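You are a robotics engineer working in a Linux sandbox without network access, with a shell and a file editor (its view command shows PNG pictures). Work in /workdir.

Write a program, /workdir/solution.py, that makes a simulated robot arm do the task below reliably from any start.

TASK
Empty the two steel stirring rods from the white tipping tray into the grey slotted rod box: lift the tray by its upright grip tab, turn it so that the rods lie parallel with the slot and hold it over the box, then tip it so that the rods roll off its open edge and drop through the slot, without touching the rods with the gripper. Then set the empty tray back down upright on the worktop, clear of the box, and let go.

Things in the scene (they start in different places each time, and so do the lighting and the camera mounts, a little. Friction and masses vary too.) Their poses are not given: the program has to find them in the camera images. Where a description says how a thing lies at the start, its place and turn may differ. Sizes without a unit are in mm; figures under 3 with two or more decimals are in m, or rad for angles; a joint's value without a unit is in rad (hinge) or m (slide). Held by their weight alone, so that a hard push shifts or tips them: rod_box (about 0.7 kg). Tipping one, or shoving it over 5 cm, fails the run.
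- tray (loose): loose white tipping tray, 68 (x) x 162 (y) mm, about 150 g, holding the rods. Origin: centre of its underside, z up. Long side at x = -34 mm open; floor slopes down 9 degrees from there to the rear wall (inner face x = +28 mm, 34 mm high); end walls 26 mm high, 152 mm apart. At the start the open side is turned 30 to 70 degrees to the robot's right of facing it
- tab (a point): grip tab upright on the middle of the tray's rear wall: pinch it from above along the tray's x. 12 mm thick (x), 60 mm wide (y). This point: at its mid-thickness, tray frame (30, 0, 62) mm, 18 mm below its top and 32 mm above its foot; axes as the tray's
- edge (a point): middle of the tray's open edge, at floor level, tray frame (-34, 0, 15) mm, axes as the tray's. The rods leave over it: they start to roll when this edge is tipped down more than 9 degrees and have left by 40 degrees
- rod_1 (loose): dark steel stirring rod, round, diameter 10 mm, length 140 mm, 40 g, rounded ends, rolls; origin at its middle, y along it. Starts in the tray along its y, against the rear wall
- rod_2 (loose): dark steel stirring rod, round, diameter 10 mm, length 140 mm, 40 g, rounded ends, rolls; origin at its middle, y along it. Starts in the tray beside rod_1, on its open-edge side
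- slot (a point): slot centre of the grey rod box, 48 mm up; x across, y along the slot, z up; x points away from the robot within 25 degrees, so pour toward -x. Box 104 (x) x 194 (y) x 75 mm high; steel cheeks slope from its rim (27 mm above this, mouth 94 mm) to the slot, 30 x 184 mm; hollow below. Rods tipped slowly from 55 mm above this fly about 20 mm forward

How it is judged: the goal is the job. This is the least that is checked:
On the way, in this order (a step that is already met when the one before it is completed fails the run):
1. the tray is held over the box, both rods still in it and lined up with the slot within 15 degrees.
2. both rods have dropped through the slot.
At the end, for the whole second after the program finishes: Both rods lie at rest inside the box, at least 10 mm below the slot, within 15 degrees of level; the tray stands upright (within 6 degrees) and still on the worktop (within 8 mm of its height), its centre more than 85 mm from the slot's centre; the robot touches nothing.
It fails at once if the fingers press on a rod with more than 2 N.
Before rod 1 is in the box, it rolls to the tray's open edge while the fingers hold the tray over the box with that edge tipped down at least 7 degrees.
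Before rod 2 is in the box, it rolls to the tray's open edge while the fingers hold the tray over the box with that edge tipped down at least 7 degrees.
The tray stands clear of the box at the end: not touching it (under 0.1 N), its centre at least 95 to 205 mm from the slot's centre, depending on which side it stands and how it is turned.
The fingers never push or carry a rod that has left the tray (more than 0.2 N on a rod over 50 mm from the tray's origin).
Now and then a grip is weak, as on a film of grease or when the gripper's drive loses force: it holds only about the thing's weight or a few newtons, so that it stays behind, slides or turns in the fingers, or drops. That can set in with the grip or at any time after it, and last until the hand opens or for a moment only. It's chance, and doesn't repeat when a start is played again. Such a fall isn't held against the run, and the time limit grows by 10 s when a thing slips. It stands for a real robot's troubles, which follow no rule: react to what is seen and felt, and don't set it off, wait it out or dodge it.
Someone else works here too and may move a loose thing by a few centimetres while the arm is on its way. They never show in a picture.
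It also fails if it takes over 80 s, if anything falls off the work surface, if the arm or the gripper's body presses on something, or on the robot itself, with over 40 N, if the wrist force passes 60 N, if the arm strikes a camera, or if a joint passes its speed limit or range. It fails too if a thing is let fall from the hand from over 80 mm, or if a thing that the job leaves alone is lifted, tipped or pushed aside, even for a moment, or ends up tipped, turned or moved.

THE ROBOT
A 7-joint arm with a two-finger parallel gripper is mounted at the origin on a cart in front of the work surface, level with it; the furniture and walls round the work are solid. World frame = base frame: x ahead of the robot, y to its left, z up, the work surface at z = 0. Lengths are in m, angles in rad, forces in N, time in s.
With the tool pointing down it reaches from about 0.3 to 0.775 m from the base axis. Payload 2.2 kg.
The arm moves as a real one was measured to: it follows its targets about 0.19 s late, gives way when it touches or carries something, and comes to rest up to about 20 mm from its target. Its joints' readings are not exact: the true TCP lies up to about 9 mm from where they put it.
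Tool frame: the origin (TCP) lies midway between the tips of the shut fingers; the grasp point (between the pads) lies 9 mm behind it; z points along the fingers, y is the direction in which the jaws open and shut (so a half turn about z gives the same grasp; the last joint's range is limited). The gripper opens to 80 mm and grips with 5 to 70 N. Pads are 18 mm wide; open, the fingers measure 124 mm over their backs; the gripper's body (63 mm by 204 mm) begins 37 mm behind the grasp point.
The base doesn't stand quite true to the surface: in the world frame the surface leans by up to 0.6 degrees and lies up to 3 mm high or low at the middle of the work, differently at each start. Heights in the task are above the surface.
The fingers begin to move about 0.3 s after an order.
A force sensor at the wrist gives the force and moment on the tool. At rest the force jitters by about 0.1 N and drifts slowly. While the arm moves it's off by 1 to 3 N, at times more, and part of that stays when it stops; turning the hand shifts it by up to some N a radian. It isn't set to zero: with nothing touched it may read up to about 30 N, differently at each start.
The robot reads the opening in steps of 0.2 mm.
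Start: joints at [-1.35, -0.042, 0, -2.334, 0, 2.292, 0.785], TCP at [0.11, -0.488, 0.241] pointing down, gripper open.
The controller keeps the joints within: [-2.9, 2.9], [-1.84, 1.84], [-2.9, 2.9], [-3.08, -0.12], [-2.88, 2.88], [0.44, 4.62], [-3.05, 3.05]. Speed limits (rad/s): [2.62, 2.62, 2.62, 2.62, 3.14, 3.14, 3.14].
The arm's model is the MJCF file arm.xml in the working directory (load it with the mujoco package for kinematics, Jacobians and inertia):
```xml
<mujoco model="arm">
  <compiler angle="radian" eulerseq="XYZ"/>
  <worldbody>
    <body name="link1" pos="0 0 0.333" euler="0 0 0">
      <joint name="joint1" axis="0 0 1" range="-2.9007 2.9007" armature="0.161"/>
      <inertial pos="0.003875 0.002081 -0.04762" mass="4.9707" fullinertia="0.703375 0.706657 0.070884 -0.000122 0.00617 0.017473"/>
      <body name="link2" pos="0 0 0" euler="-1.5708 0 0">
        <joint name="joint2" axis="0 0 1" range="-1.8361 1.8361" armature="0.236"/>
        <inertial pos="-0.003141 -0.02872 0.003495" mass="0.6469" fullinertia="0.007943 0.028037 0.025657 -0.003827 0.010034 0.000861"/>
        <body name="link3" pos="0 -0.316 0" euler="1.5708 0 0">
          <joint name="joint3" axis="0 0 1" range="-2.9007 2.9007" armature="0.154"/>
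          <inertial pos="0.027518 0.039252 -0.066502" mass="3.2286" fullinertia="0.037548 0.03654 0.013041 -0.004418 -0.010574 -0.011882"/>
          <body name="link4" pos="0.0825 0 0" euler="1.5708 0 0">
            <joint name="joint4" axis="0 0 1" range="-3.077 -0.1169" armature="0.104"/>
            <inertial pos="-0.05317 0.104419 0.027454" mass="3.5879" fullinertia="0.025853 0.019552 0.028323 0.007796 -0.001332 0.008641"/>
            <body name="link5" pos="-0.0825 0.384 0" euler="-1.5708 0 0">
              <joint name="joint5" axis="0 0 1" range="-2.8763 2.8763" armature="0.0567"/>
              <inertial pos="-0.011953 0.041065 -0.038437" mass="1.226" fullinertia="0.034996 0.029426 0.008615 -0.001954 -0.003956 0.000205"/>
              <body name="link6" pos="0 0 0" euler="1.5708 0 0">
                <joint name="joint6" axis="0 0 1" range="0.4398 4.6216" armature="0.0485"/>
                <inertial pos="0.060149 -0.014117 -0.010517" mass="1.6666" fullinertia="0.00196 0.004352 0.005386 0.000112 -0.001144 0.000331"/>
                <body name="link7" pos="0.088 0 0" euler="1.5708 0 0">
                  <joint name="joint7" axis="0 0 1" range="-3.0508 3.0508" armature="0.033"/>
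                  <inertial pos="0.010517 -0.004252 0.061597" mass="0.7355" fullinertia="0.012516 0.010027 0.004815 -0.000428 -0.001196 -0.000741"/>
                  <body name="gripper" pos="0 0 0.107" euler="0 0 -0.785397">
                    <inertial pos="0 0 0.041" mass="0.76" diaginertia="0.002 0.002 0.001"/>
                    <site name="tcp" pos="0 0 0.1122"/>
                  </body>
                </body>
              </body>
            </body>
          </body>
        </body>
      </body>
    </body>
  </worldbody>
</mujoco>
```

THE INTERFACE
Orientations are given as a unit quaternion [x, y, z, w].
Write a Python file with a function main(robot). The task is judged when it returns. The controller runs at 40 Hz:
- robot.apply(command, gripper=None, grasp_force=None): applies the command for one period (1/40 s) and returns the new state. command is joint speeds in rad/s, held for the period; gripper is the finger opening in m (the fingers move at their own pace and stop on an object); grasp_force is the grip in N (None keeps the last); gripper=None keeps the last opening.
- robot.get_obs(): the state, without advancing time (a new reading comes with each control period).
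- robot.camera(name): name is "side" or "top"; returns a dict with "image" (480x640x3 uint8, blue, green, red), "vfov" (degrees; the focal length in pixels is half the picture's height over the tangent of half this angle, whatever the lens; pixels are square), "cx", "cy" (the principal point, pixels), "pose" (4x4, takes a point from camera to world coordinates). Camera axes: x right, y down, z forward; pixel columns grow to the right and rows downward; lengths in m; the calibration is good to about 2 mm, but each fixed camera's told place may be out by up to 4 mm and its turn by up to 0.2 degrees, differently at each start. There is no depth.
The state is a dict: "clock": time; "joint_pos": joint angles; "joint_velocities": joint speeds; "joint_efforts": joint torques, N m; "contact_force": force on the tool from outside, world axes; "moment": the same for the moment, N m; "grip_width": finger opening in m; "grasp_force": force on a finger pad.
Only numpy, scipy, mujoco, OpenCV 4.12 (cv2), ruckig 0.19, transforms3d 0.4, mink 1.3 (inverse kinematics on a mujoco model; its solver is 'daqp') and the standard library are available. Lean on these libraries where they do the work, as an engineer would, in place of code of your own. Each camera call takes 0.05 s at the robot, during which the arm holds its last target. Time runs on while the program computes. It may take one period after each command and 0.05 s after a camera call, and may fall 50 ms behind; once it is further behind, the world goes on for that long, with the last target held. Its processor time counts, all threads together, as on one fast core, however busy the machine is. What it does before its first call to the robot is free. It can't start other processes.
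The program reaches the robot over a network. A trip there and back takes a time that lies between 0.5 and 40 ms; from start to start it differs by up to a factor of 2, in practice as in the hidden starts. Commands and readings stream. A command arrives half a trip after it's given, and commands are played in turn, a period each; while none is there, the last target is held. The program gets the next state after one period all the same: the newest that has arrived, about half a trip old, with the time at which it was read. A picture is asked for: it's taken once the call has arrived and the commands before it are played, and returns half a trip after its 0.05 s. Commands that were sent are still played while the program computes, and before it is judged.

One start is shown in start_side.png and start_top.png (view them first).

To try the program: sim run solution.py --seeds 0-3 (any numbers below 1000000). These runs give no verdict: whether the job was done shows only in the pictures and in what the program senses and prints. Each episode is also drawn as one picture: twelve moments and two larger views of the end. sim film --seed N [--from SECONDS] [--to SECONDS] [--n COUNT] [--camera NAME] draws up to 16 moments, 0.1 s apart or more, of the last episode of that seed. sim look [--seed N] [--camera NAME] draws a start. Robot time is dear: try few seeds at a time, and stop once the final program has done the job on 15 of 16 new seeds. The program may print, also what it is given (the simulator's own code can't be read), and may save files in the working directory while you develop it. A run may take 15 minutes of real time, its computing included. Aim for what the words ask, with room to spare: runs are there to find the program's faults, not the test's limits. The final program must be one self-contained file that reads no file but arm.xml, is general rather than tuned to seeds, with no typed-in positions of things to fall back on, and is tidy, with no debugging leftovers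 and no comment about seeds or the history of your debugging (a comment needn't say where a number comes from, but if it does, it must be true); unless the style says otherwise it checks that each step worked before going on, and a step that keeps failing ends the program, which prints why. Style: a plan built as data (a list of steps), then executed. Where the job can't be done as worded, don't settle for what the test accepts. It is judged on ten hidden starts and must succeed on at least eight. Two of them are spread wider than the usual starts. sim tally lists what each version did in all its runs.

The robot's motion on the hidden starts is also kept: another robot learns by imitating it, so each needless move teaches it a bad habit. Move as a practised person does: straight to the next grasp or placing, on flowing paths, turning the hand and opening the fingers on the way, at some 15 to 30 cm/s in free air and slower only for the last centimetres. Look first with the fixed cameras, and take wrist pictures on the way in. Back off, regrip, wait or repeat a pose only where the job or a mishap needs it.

View /workdir/start_side.png

View /workdir/start_top.png

```bash
cd /workdir; ls -la; cat arm.xml | head -5; sim --help; sim run --help; sim look --help; sim film --help; nproc; python -V
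```

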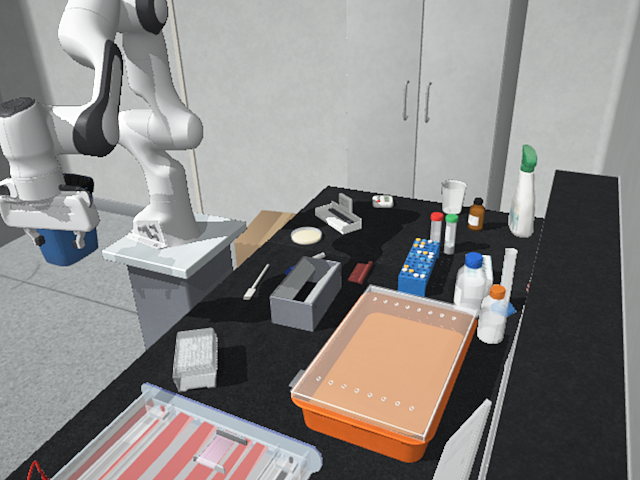

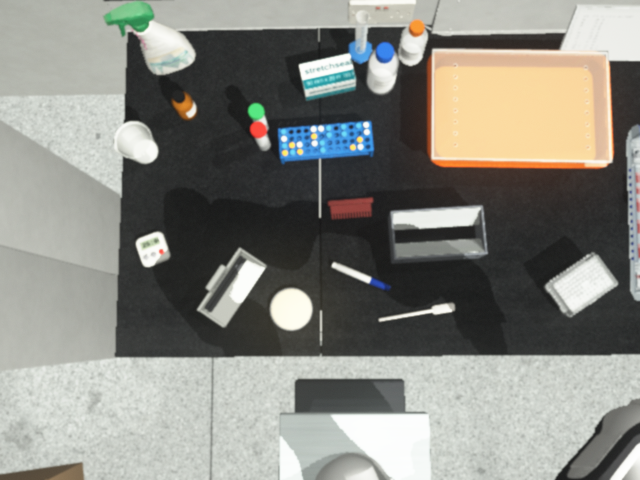

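```text
total 828
drwxr-xr-x  3 agent agent   4096 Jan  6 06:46 .
drwxr-xr-x 23 root  root    4096 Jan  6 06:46 ..
-rw-r--r--  1 agent agent   2538 Jan  1  1970 arm.xml
drwxr-xr-x  2 agent agent   4096 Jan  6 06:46 pics
-rw-r--r--  1 agent agent 448828 Jan  1  1970 start_side.png
-rw-r--r--  1 agent agent 378762 Jan  1  1970 start_top.png
<mujoco model="arm">
  <compiler angle="radian" eulerseq="XYZ"/>
  <worldbody>
    <body name="link1" pos="0 0 0.333" euler="0 0 0">
      <joint name="joint1" axis="0 0 1" range="-2.9007 2.9007" armature="0.161"/>
usage: sim [-h] {run,look,film,tally} ...

positional arguments:
  {run,look,film,tally}

options:
  -h, --help            show this help message and exit
usage: sim run [-h] [--seeds SEEDS] [--film] program

positional arguments:
  program

options:
  -h, --help     show this help message and exit
  --seeds SEEDS
  --film
usage: sim look [-h] [--seed SEED] [--camera CAMERA]

options:
  -h, --help       show this help message and exit
  --seed SEED
  --camera CAMERA
usage: sim film [-h] [--seed SEED] [--from START] [--to STOP] [--n N]
                [--camera CAMERA]

options:
  -h, --help       show this help message and exit
  --seed SEED
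  --from START
  --to STOP
  --n N
  --camera CAMERA
4
Python 3.13.15
```

```bash
cd /workdir; mkdir -p data; cat > grab.py <<'E'
import pickle, os, time, glob
def main(robot):
    o=robot.get_obs()
    d={n:robot.camera(n) for n in("top","side")}
    d['obs']=o
    k=len(glob.glob('data/g*.pkl'))
    pickle.dump(d,open('data/g%d_%d.pkl'%(time.time()*1000,os.getpid()),'wb'))
    print(os.getpid(),o)
    for n in("top","side"): print({k:v for k,v in d[n].items() if k!='image'})
E
sim run grab.py --seeds 0-1; ls data pics; sim look --seed 2; sim tally
```

```text
seed 0: ran (1.43 s)
  peaks (forces smoothed over 0.04 s; joint_speed as a share of its limit): {'wrist_N': 0.04, 'joint_speed': 0.0}
  printed:
    905 {'clock': 0.0, 'joint_pos': array([-1.35011312e+00, -3.53990013e-02,  1.25350657e-04, -2.33352981e+00,
           -1.98469647e-05,  2.29244911e+00,  7.85425070e-01]), 'joint_velocities': array([-1.82316220e-03, -9.43732014e-04, -1.24798348e-03,  5.16732292e-05,
            8.18500949e-04,  3.01215519e-03,  2.10577913e-04]), 'joint_efforts': array([ -0.03417105, -27.42473061,  -0.07569703,  21.35097096,
             0.47100855,   2.45982645,  -0.04885458]), 'contact_force': array([  8.20752376,  16.07665963, -26.94765598]), 'moment': array([ 0.55569778, -0.00394988,  0.16492683]), 'grasp_force': 0.0, 'grip_width': 0.080448}
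    {'vfov': 42.201871804255354, 'cx': 325.01063226811976, 'cy': 247.09852497118257, 'pose': array([[ 0.00406101, -0.99091854,  0.13440224,  0.32628087],
           [-0.99998608, -0.00357131,  0.00388448,  0.0563277 ],
           [-0.00336921, -0.13441615, -0.99091924,  1.37232637],
           [ 0.        ,  0.        ,  0.        ,  1.        ]])}
    {'vfov': 46.203902681678954, 'cx': 326.9039347716538, 'cy': 239.96098442992928, 'pose': array([[ 0.91434903,  0.1756765 , -0.36483369,  1.04154125],
           [ 0.4046108 , -0.43197558,  0.80603176, -1.1982809 ],
           [-0.0159984 , -0.88461001, -0.46605706,  0.78828918],
           [ 0.        ,  0.        ,  0.        ,  1.        ]])}
seed 1: ran (1.43 s)
  peaks (forces smoothed over 0.04 s; joint_speed as a share of its limit): {'wrist_N': 0.11, 'joint_speed': 0.0}
  printed:
    906 {'clock': 0.0, 'joint_pos': array([-1.35009714e+00, -3.53925124e-02,  1.02950945e-04, -2.33354822e+00,
           -1.63629791e-05,  2.29249217e+00,  7.85393262e-01]), 'joint_velocities': array([-0.00157226,  0.00020619,  0.00203024,  0.00211332,  0.00166852,
            0.00202928,  0.00032272]), 'joint_efforts': array([  0.22038474, -27.51272071,   0.18688047,  21.31177993,
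             0.47013559,   2.45343614,  -0.04890091]), 'contact_force': array([  2.47746032, -15.11117023,  -6.94301179]), 'moment': array([ 0.03809155, -0.03173689,  0.0659455 ]), 'grasp_force': 0.0, 'grip_width': 0.080448}
    {'vfov': 42.201871804255354, 'cx': 325.01063226811976, 'cy': 247.09852497118257, 'pose': array([[-0.01922736, -0.99462581,  0.10173397,  0.33961421],
           [-0.99979364,  0.01845983, -0.00848065,  0.05326898],
           [ 0.00655708, -0.10187604, -0.99477549,  1.36783323],
           [ 0.        ,  0.        ,  0.        ,  1.        ]])}
    {'vfov': 46.203902681678954, 'cx': 326.9039347716538, 'cy': 239.96098442992928, 'pose': array([[ 0.9066136 ,  0.19279082, -0.37534448,  1.06567194],
           [ 0.42159652, -0.45087137,  0.78674734, -1.18822773],
           [-0.01755441, -0.87151977, -0.49004605,  0.81141457],
           [ 0.        ,  0.        ,  0.        ,  1.        ]])}
2 run
data:
g1799218015381_906.pkl
g1799218015384_905.pkl

pics:
picture: /workdir/pics/look_1.png
version 1, grab.py: 2 runs, on seeds 0-1; peak wrist force 0 N, highest fall 0 mm, largest shift of a thing to be left alone 0 mm
The program as it stands hasn't run.
```

```bash
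cd /workdir; sim run grab.py --seeds 2-15 | grep -E "^seed|clock" | cut -c1-30; ls data; cat > mont.py <<'E'
import pickle,glob,cv2,numpy as np
fs=sorted(glob.glob('data/g*.pkl'),key=lambda f:int(f.split('_')[1][:-4]))
D=[pickle.load(open(f,'rb')) for f in fs]
pickle.dump(D,open('data/all.pkl','wb'))
for n in('top','side'):
  for k in range(0,len(D),8):
    ims=[d[n]['image'] for d in D[k:k+8]]
    cv2.imwrite(f'pics/m_{n}{k}.png',np.vstack([np.hstack(ims[i:i+2]) for i in range(0,8,2)]))
E
python mont.py
```

View /workdir/pics/m_top0.png

View /workdir/pics/m_top8.png

View /workdir/pics/m_side0.png

```text
seed 2: ran (1.43 s)
    958 {'clock': 0.0, 'joint_
seed 3: ran (1.43 s)
    960 {'clock': 0.0, 'joint_
seed 4: ran (1.42 s)
    962 {'clock': 0.0, 'joint_
seed 5: ran (1.42 s)
    964 {'clock': 0.0, 'joint_
seed 6: ran (1.42 s)
    993 {'clock': 0.0, 'joint_
seed 7: ran (1.43 s)
    996 {'clock': 0.0, 'joint_
seed 8: ran (1.43 s)
    999 {'clock': 0.0, 'joint_
seed 9: ran (1.43 s)
    1002 {'clock': 0.0, 'joint
seed 10: ran (1.42 s)
    1025 {'clock': 0.0, 'joint
seed 11: ran (1.42 s)
    1028 {'clock': 0.0, 'joint
seed 12: ran (1.42 s)
    1031 {'clock': 0.0, 'joint
seed 13: ran (1.43 s)
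    1034 {'clock': 0.0, 'joint
seed 14: ran (1.42 s)
    1057 {'clock': 0.0, 'joint
seed 15: ran (1.42 s)
    1060 {'clock': 0.0, 'joint
g1799218015381_906.pkl
g1799218015384_905.pkl
g1799218032866_958.pkl
g1799218033315_960.pkl
g1799218033670_962.pkl
g1799218033754_964.pkl
g1799218036673_993.pkl
g1799218037646_996.pkl
g1799218037777_999.pkl
g1799218038006_1002.pkl
g1799218040287_1025.pkl
g1799218041255_1028.pkl
g1799218041575_1031.pkl
g1799218041912_1034.pkl
g1799218043582_1057.pkl
g1799218044586_1060.pkl
```

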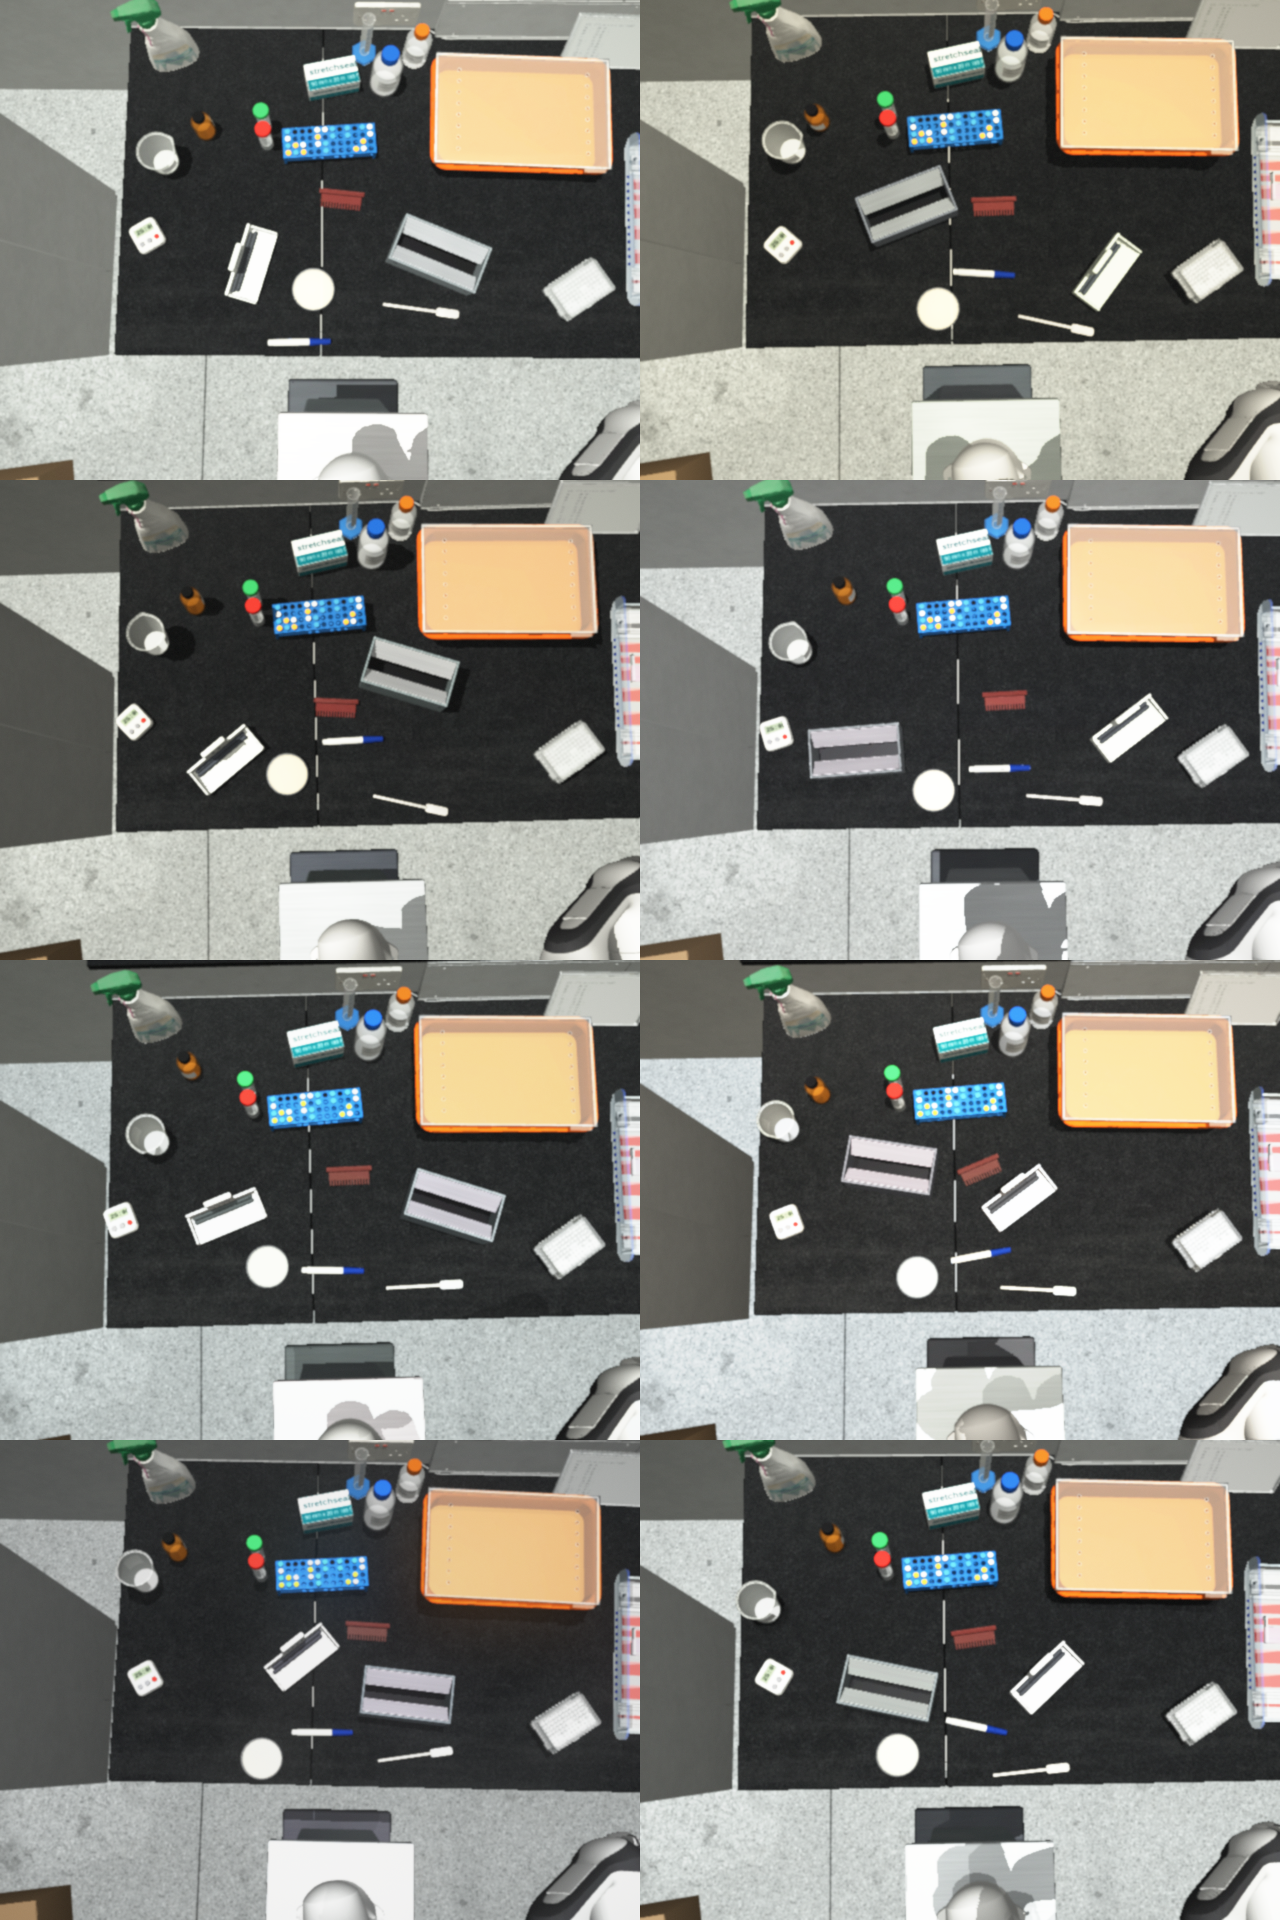

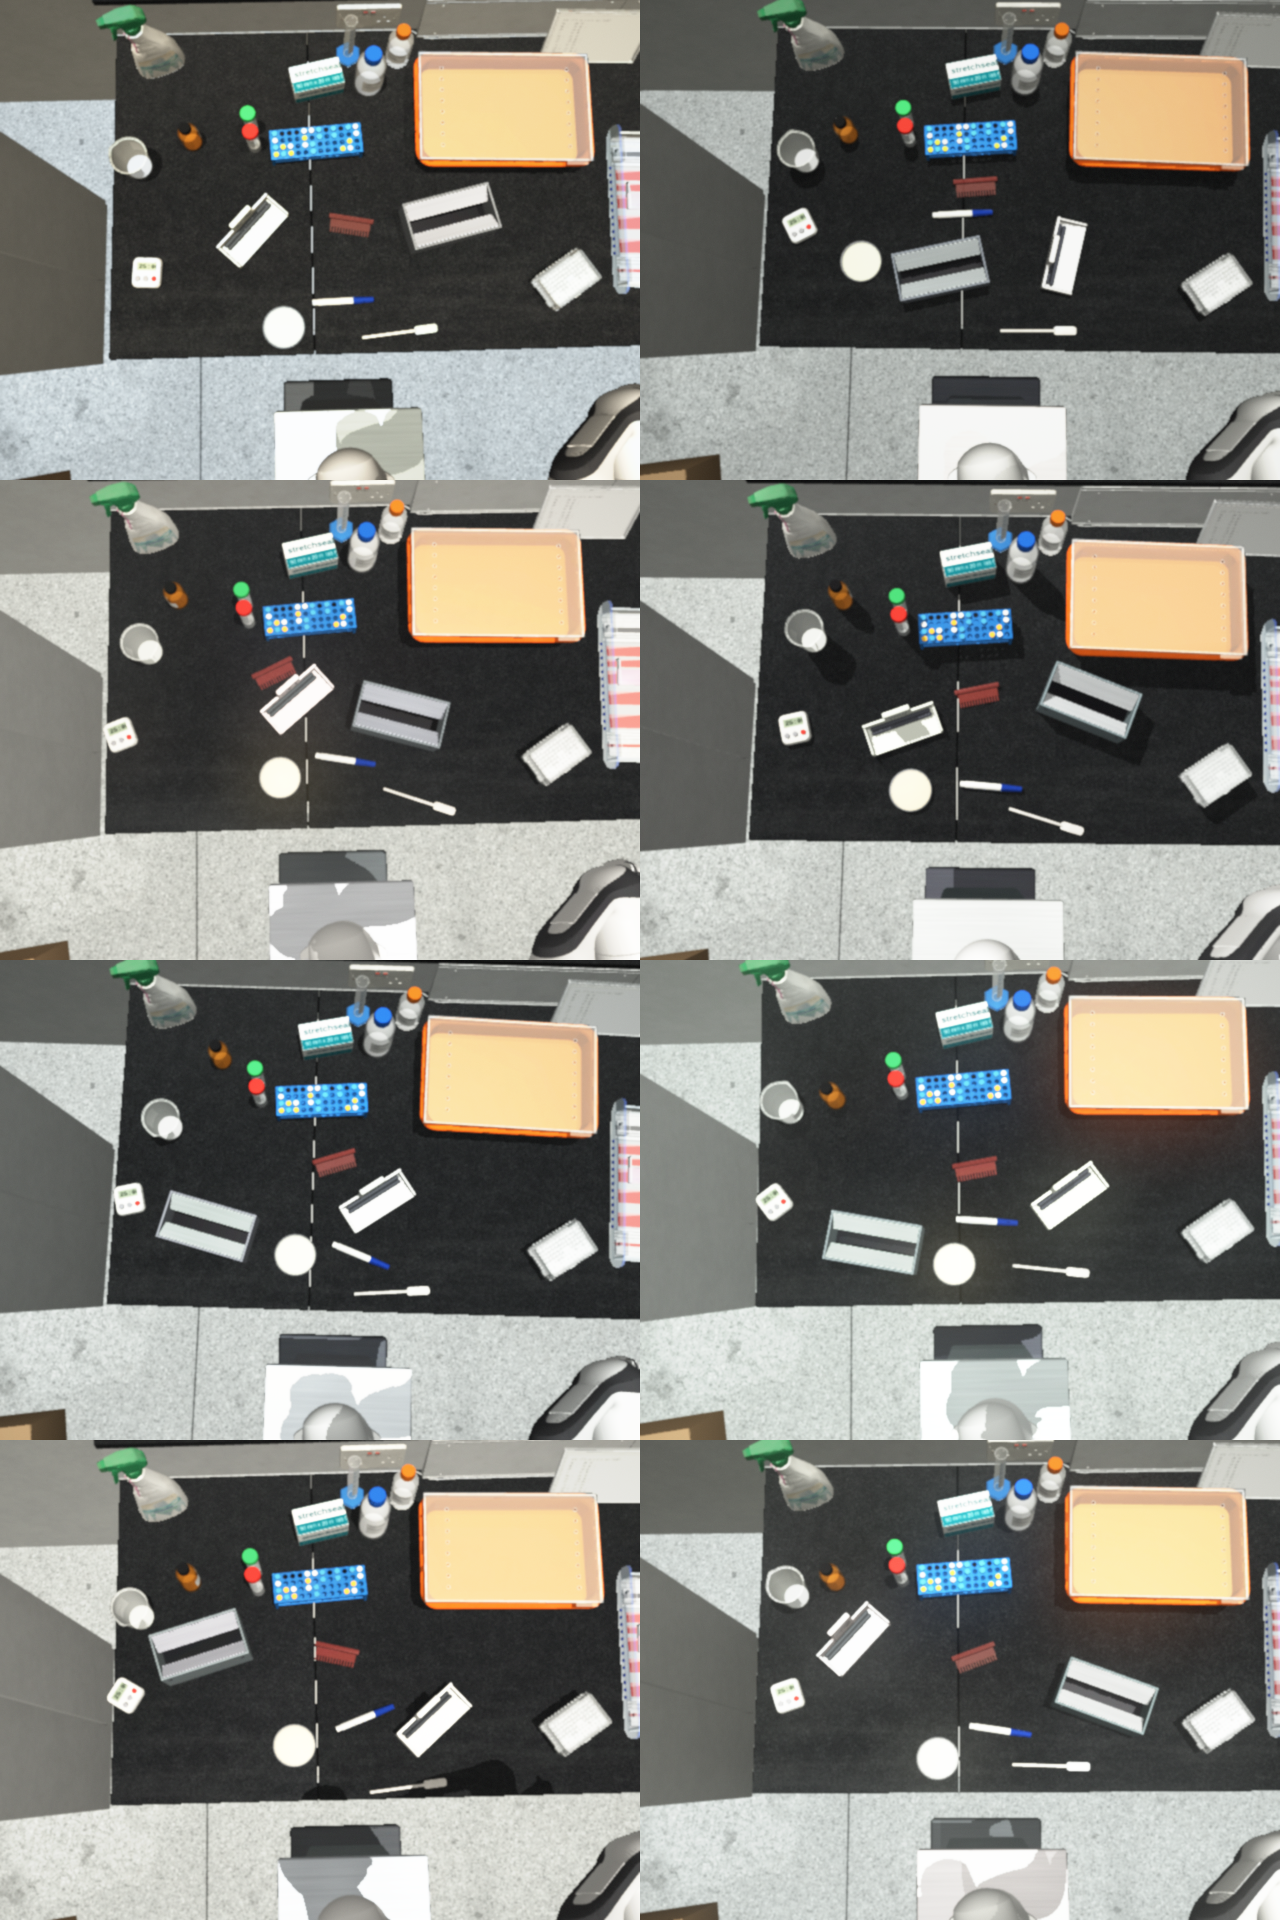

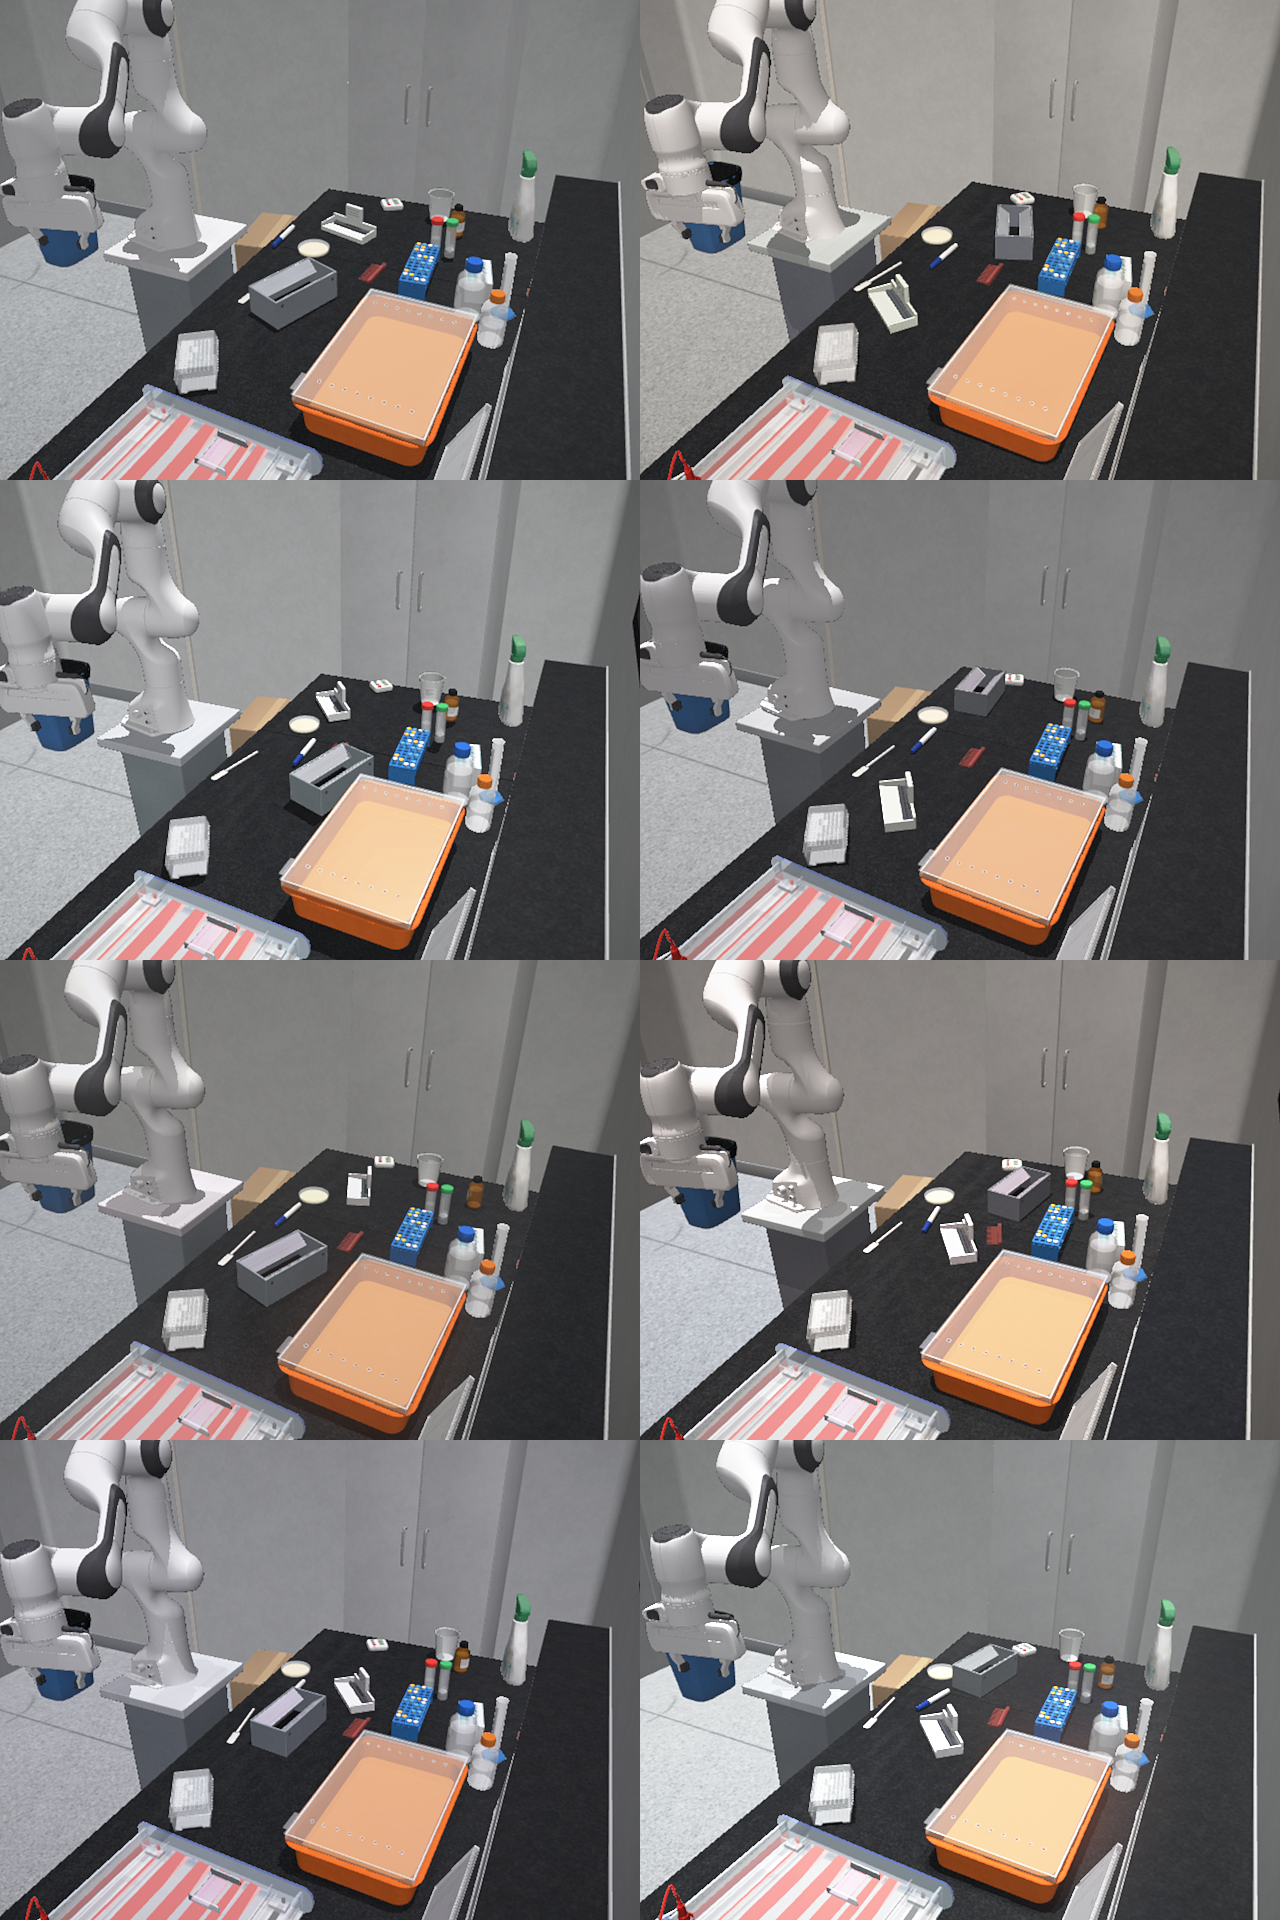

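```bash
cd /workdir; cat > z.py <<'E'
import pickle,cv2,numpy as np
D=pickle.load(open('data/all.pkl','rb'))
def crop(k,n,u,v,r=60,s=4): return cv2.resize(D[k][n]['image'][v-r:v+r,u-r:u+r],None,fx=s,fy=s,interpolation=cv2.INTER_CUBIC)
a=np.hstack([crop(0,'top',250,264),crop(1,'top',468,270),crop(4,'top',226,255),crop(11,'top',262,248)])
b=np.hstack([crop(0,'side',348,225,40,6),crop(1,'side',254,303,40,6),crop(3,'side',258,322,40,6),crop(7,'side',302,292,40,6)])
c=np.hstack([crop(0,'top',438,254),crop(1,'top',266,205),crop(3,'top',214,270),crop(9,'top',300,268)])
d=np.hstack([crop(0,'side',293,293),crop(1,'side',374,232),crop(4,'side',283,305),crop(5,'side',378,232)])
cv2.imwrite('pics/z.png',np.vstack([a,b,c,d]))
E
python z.py
```

View /workdir/pics/z.png

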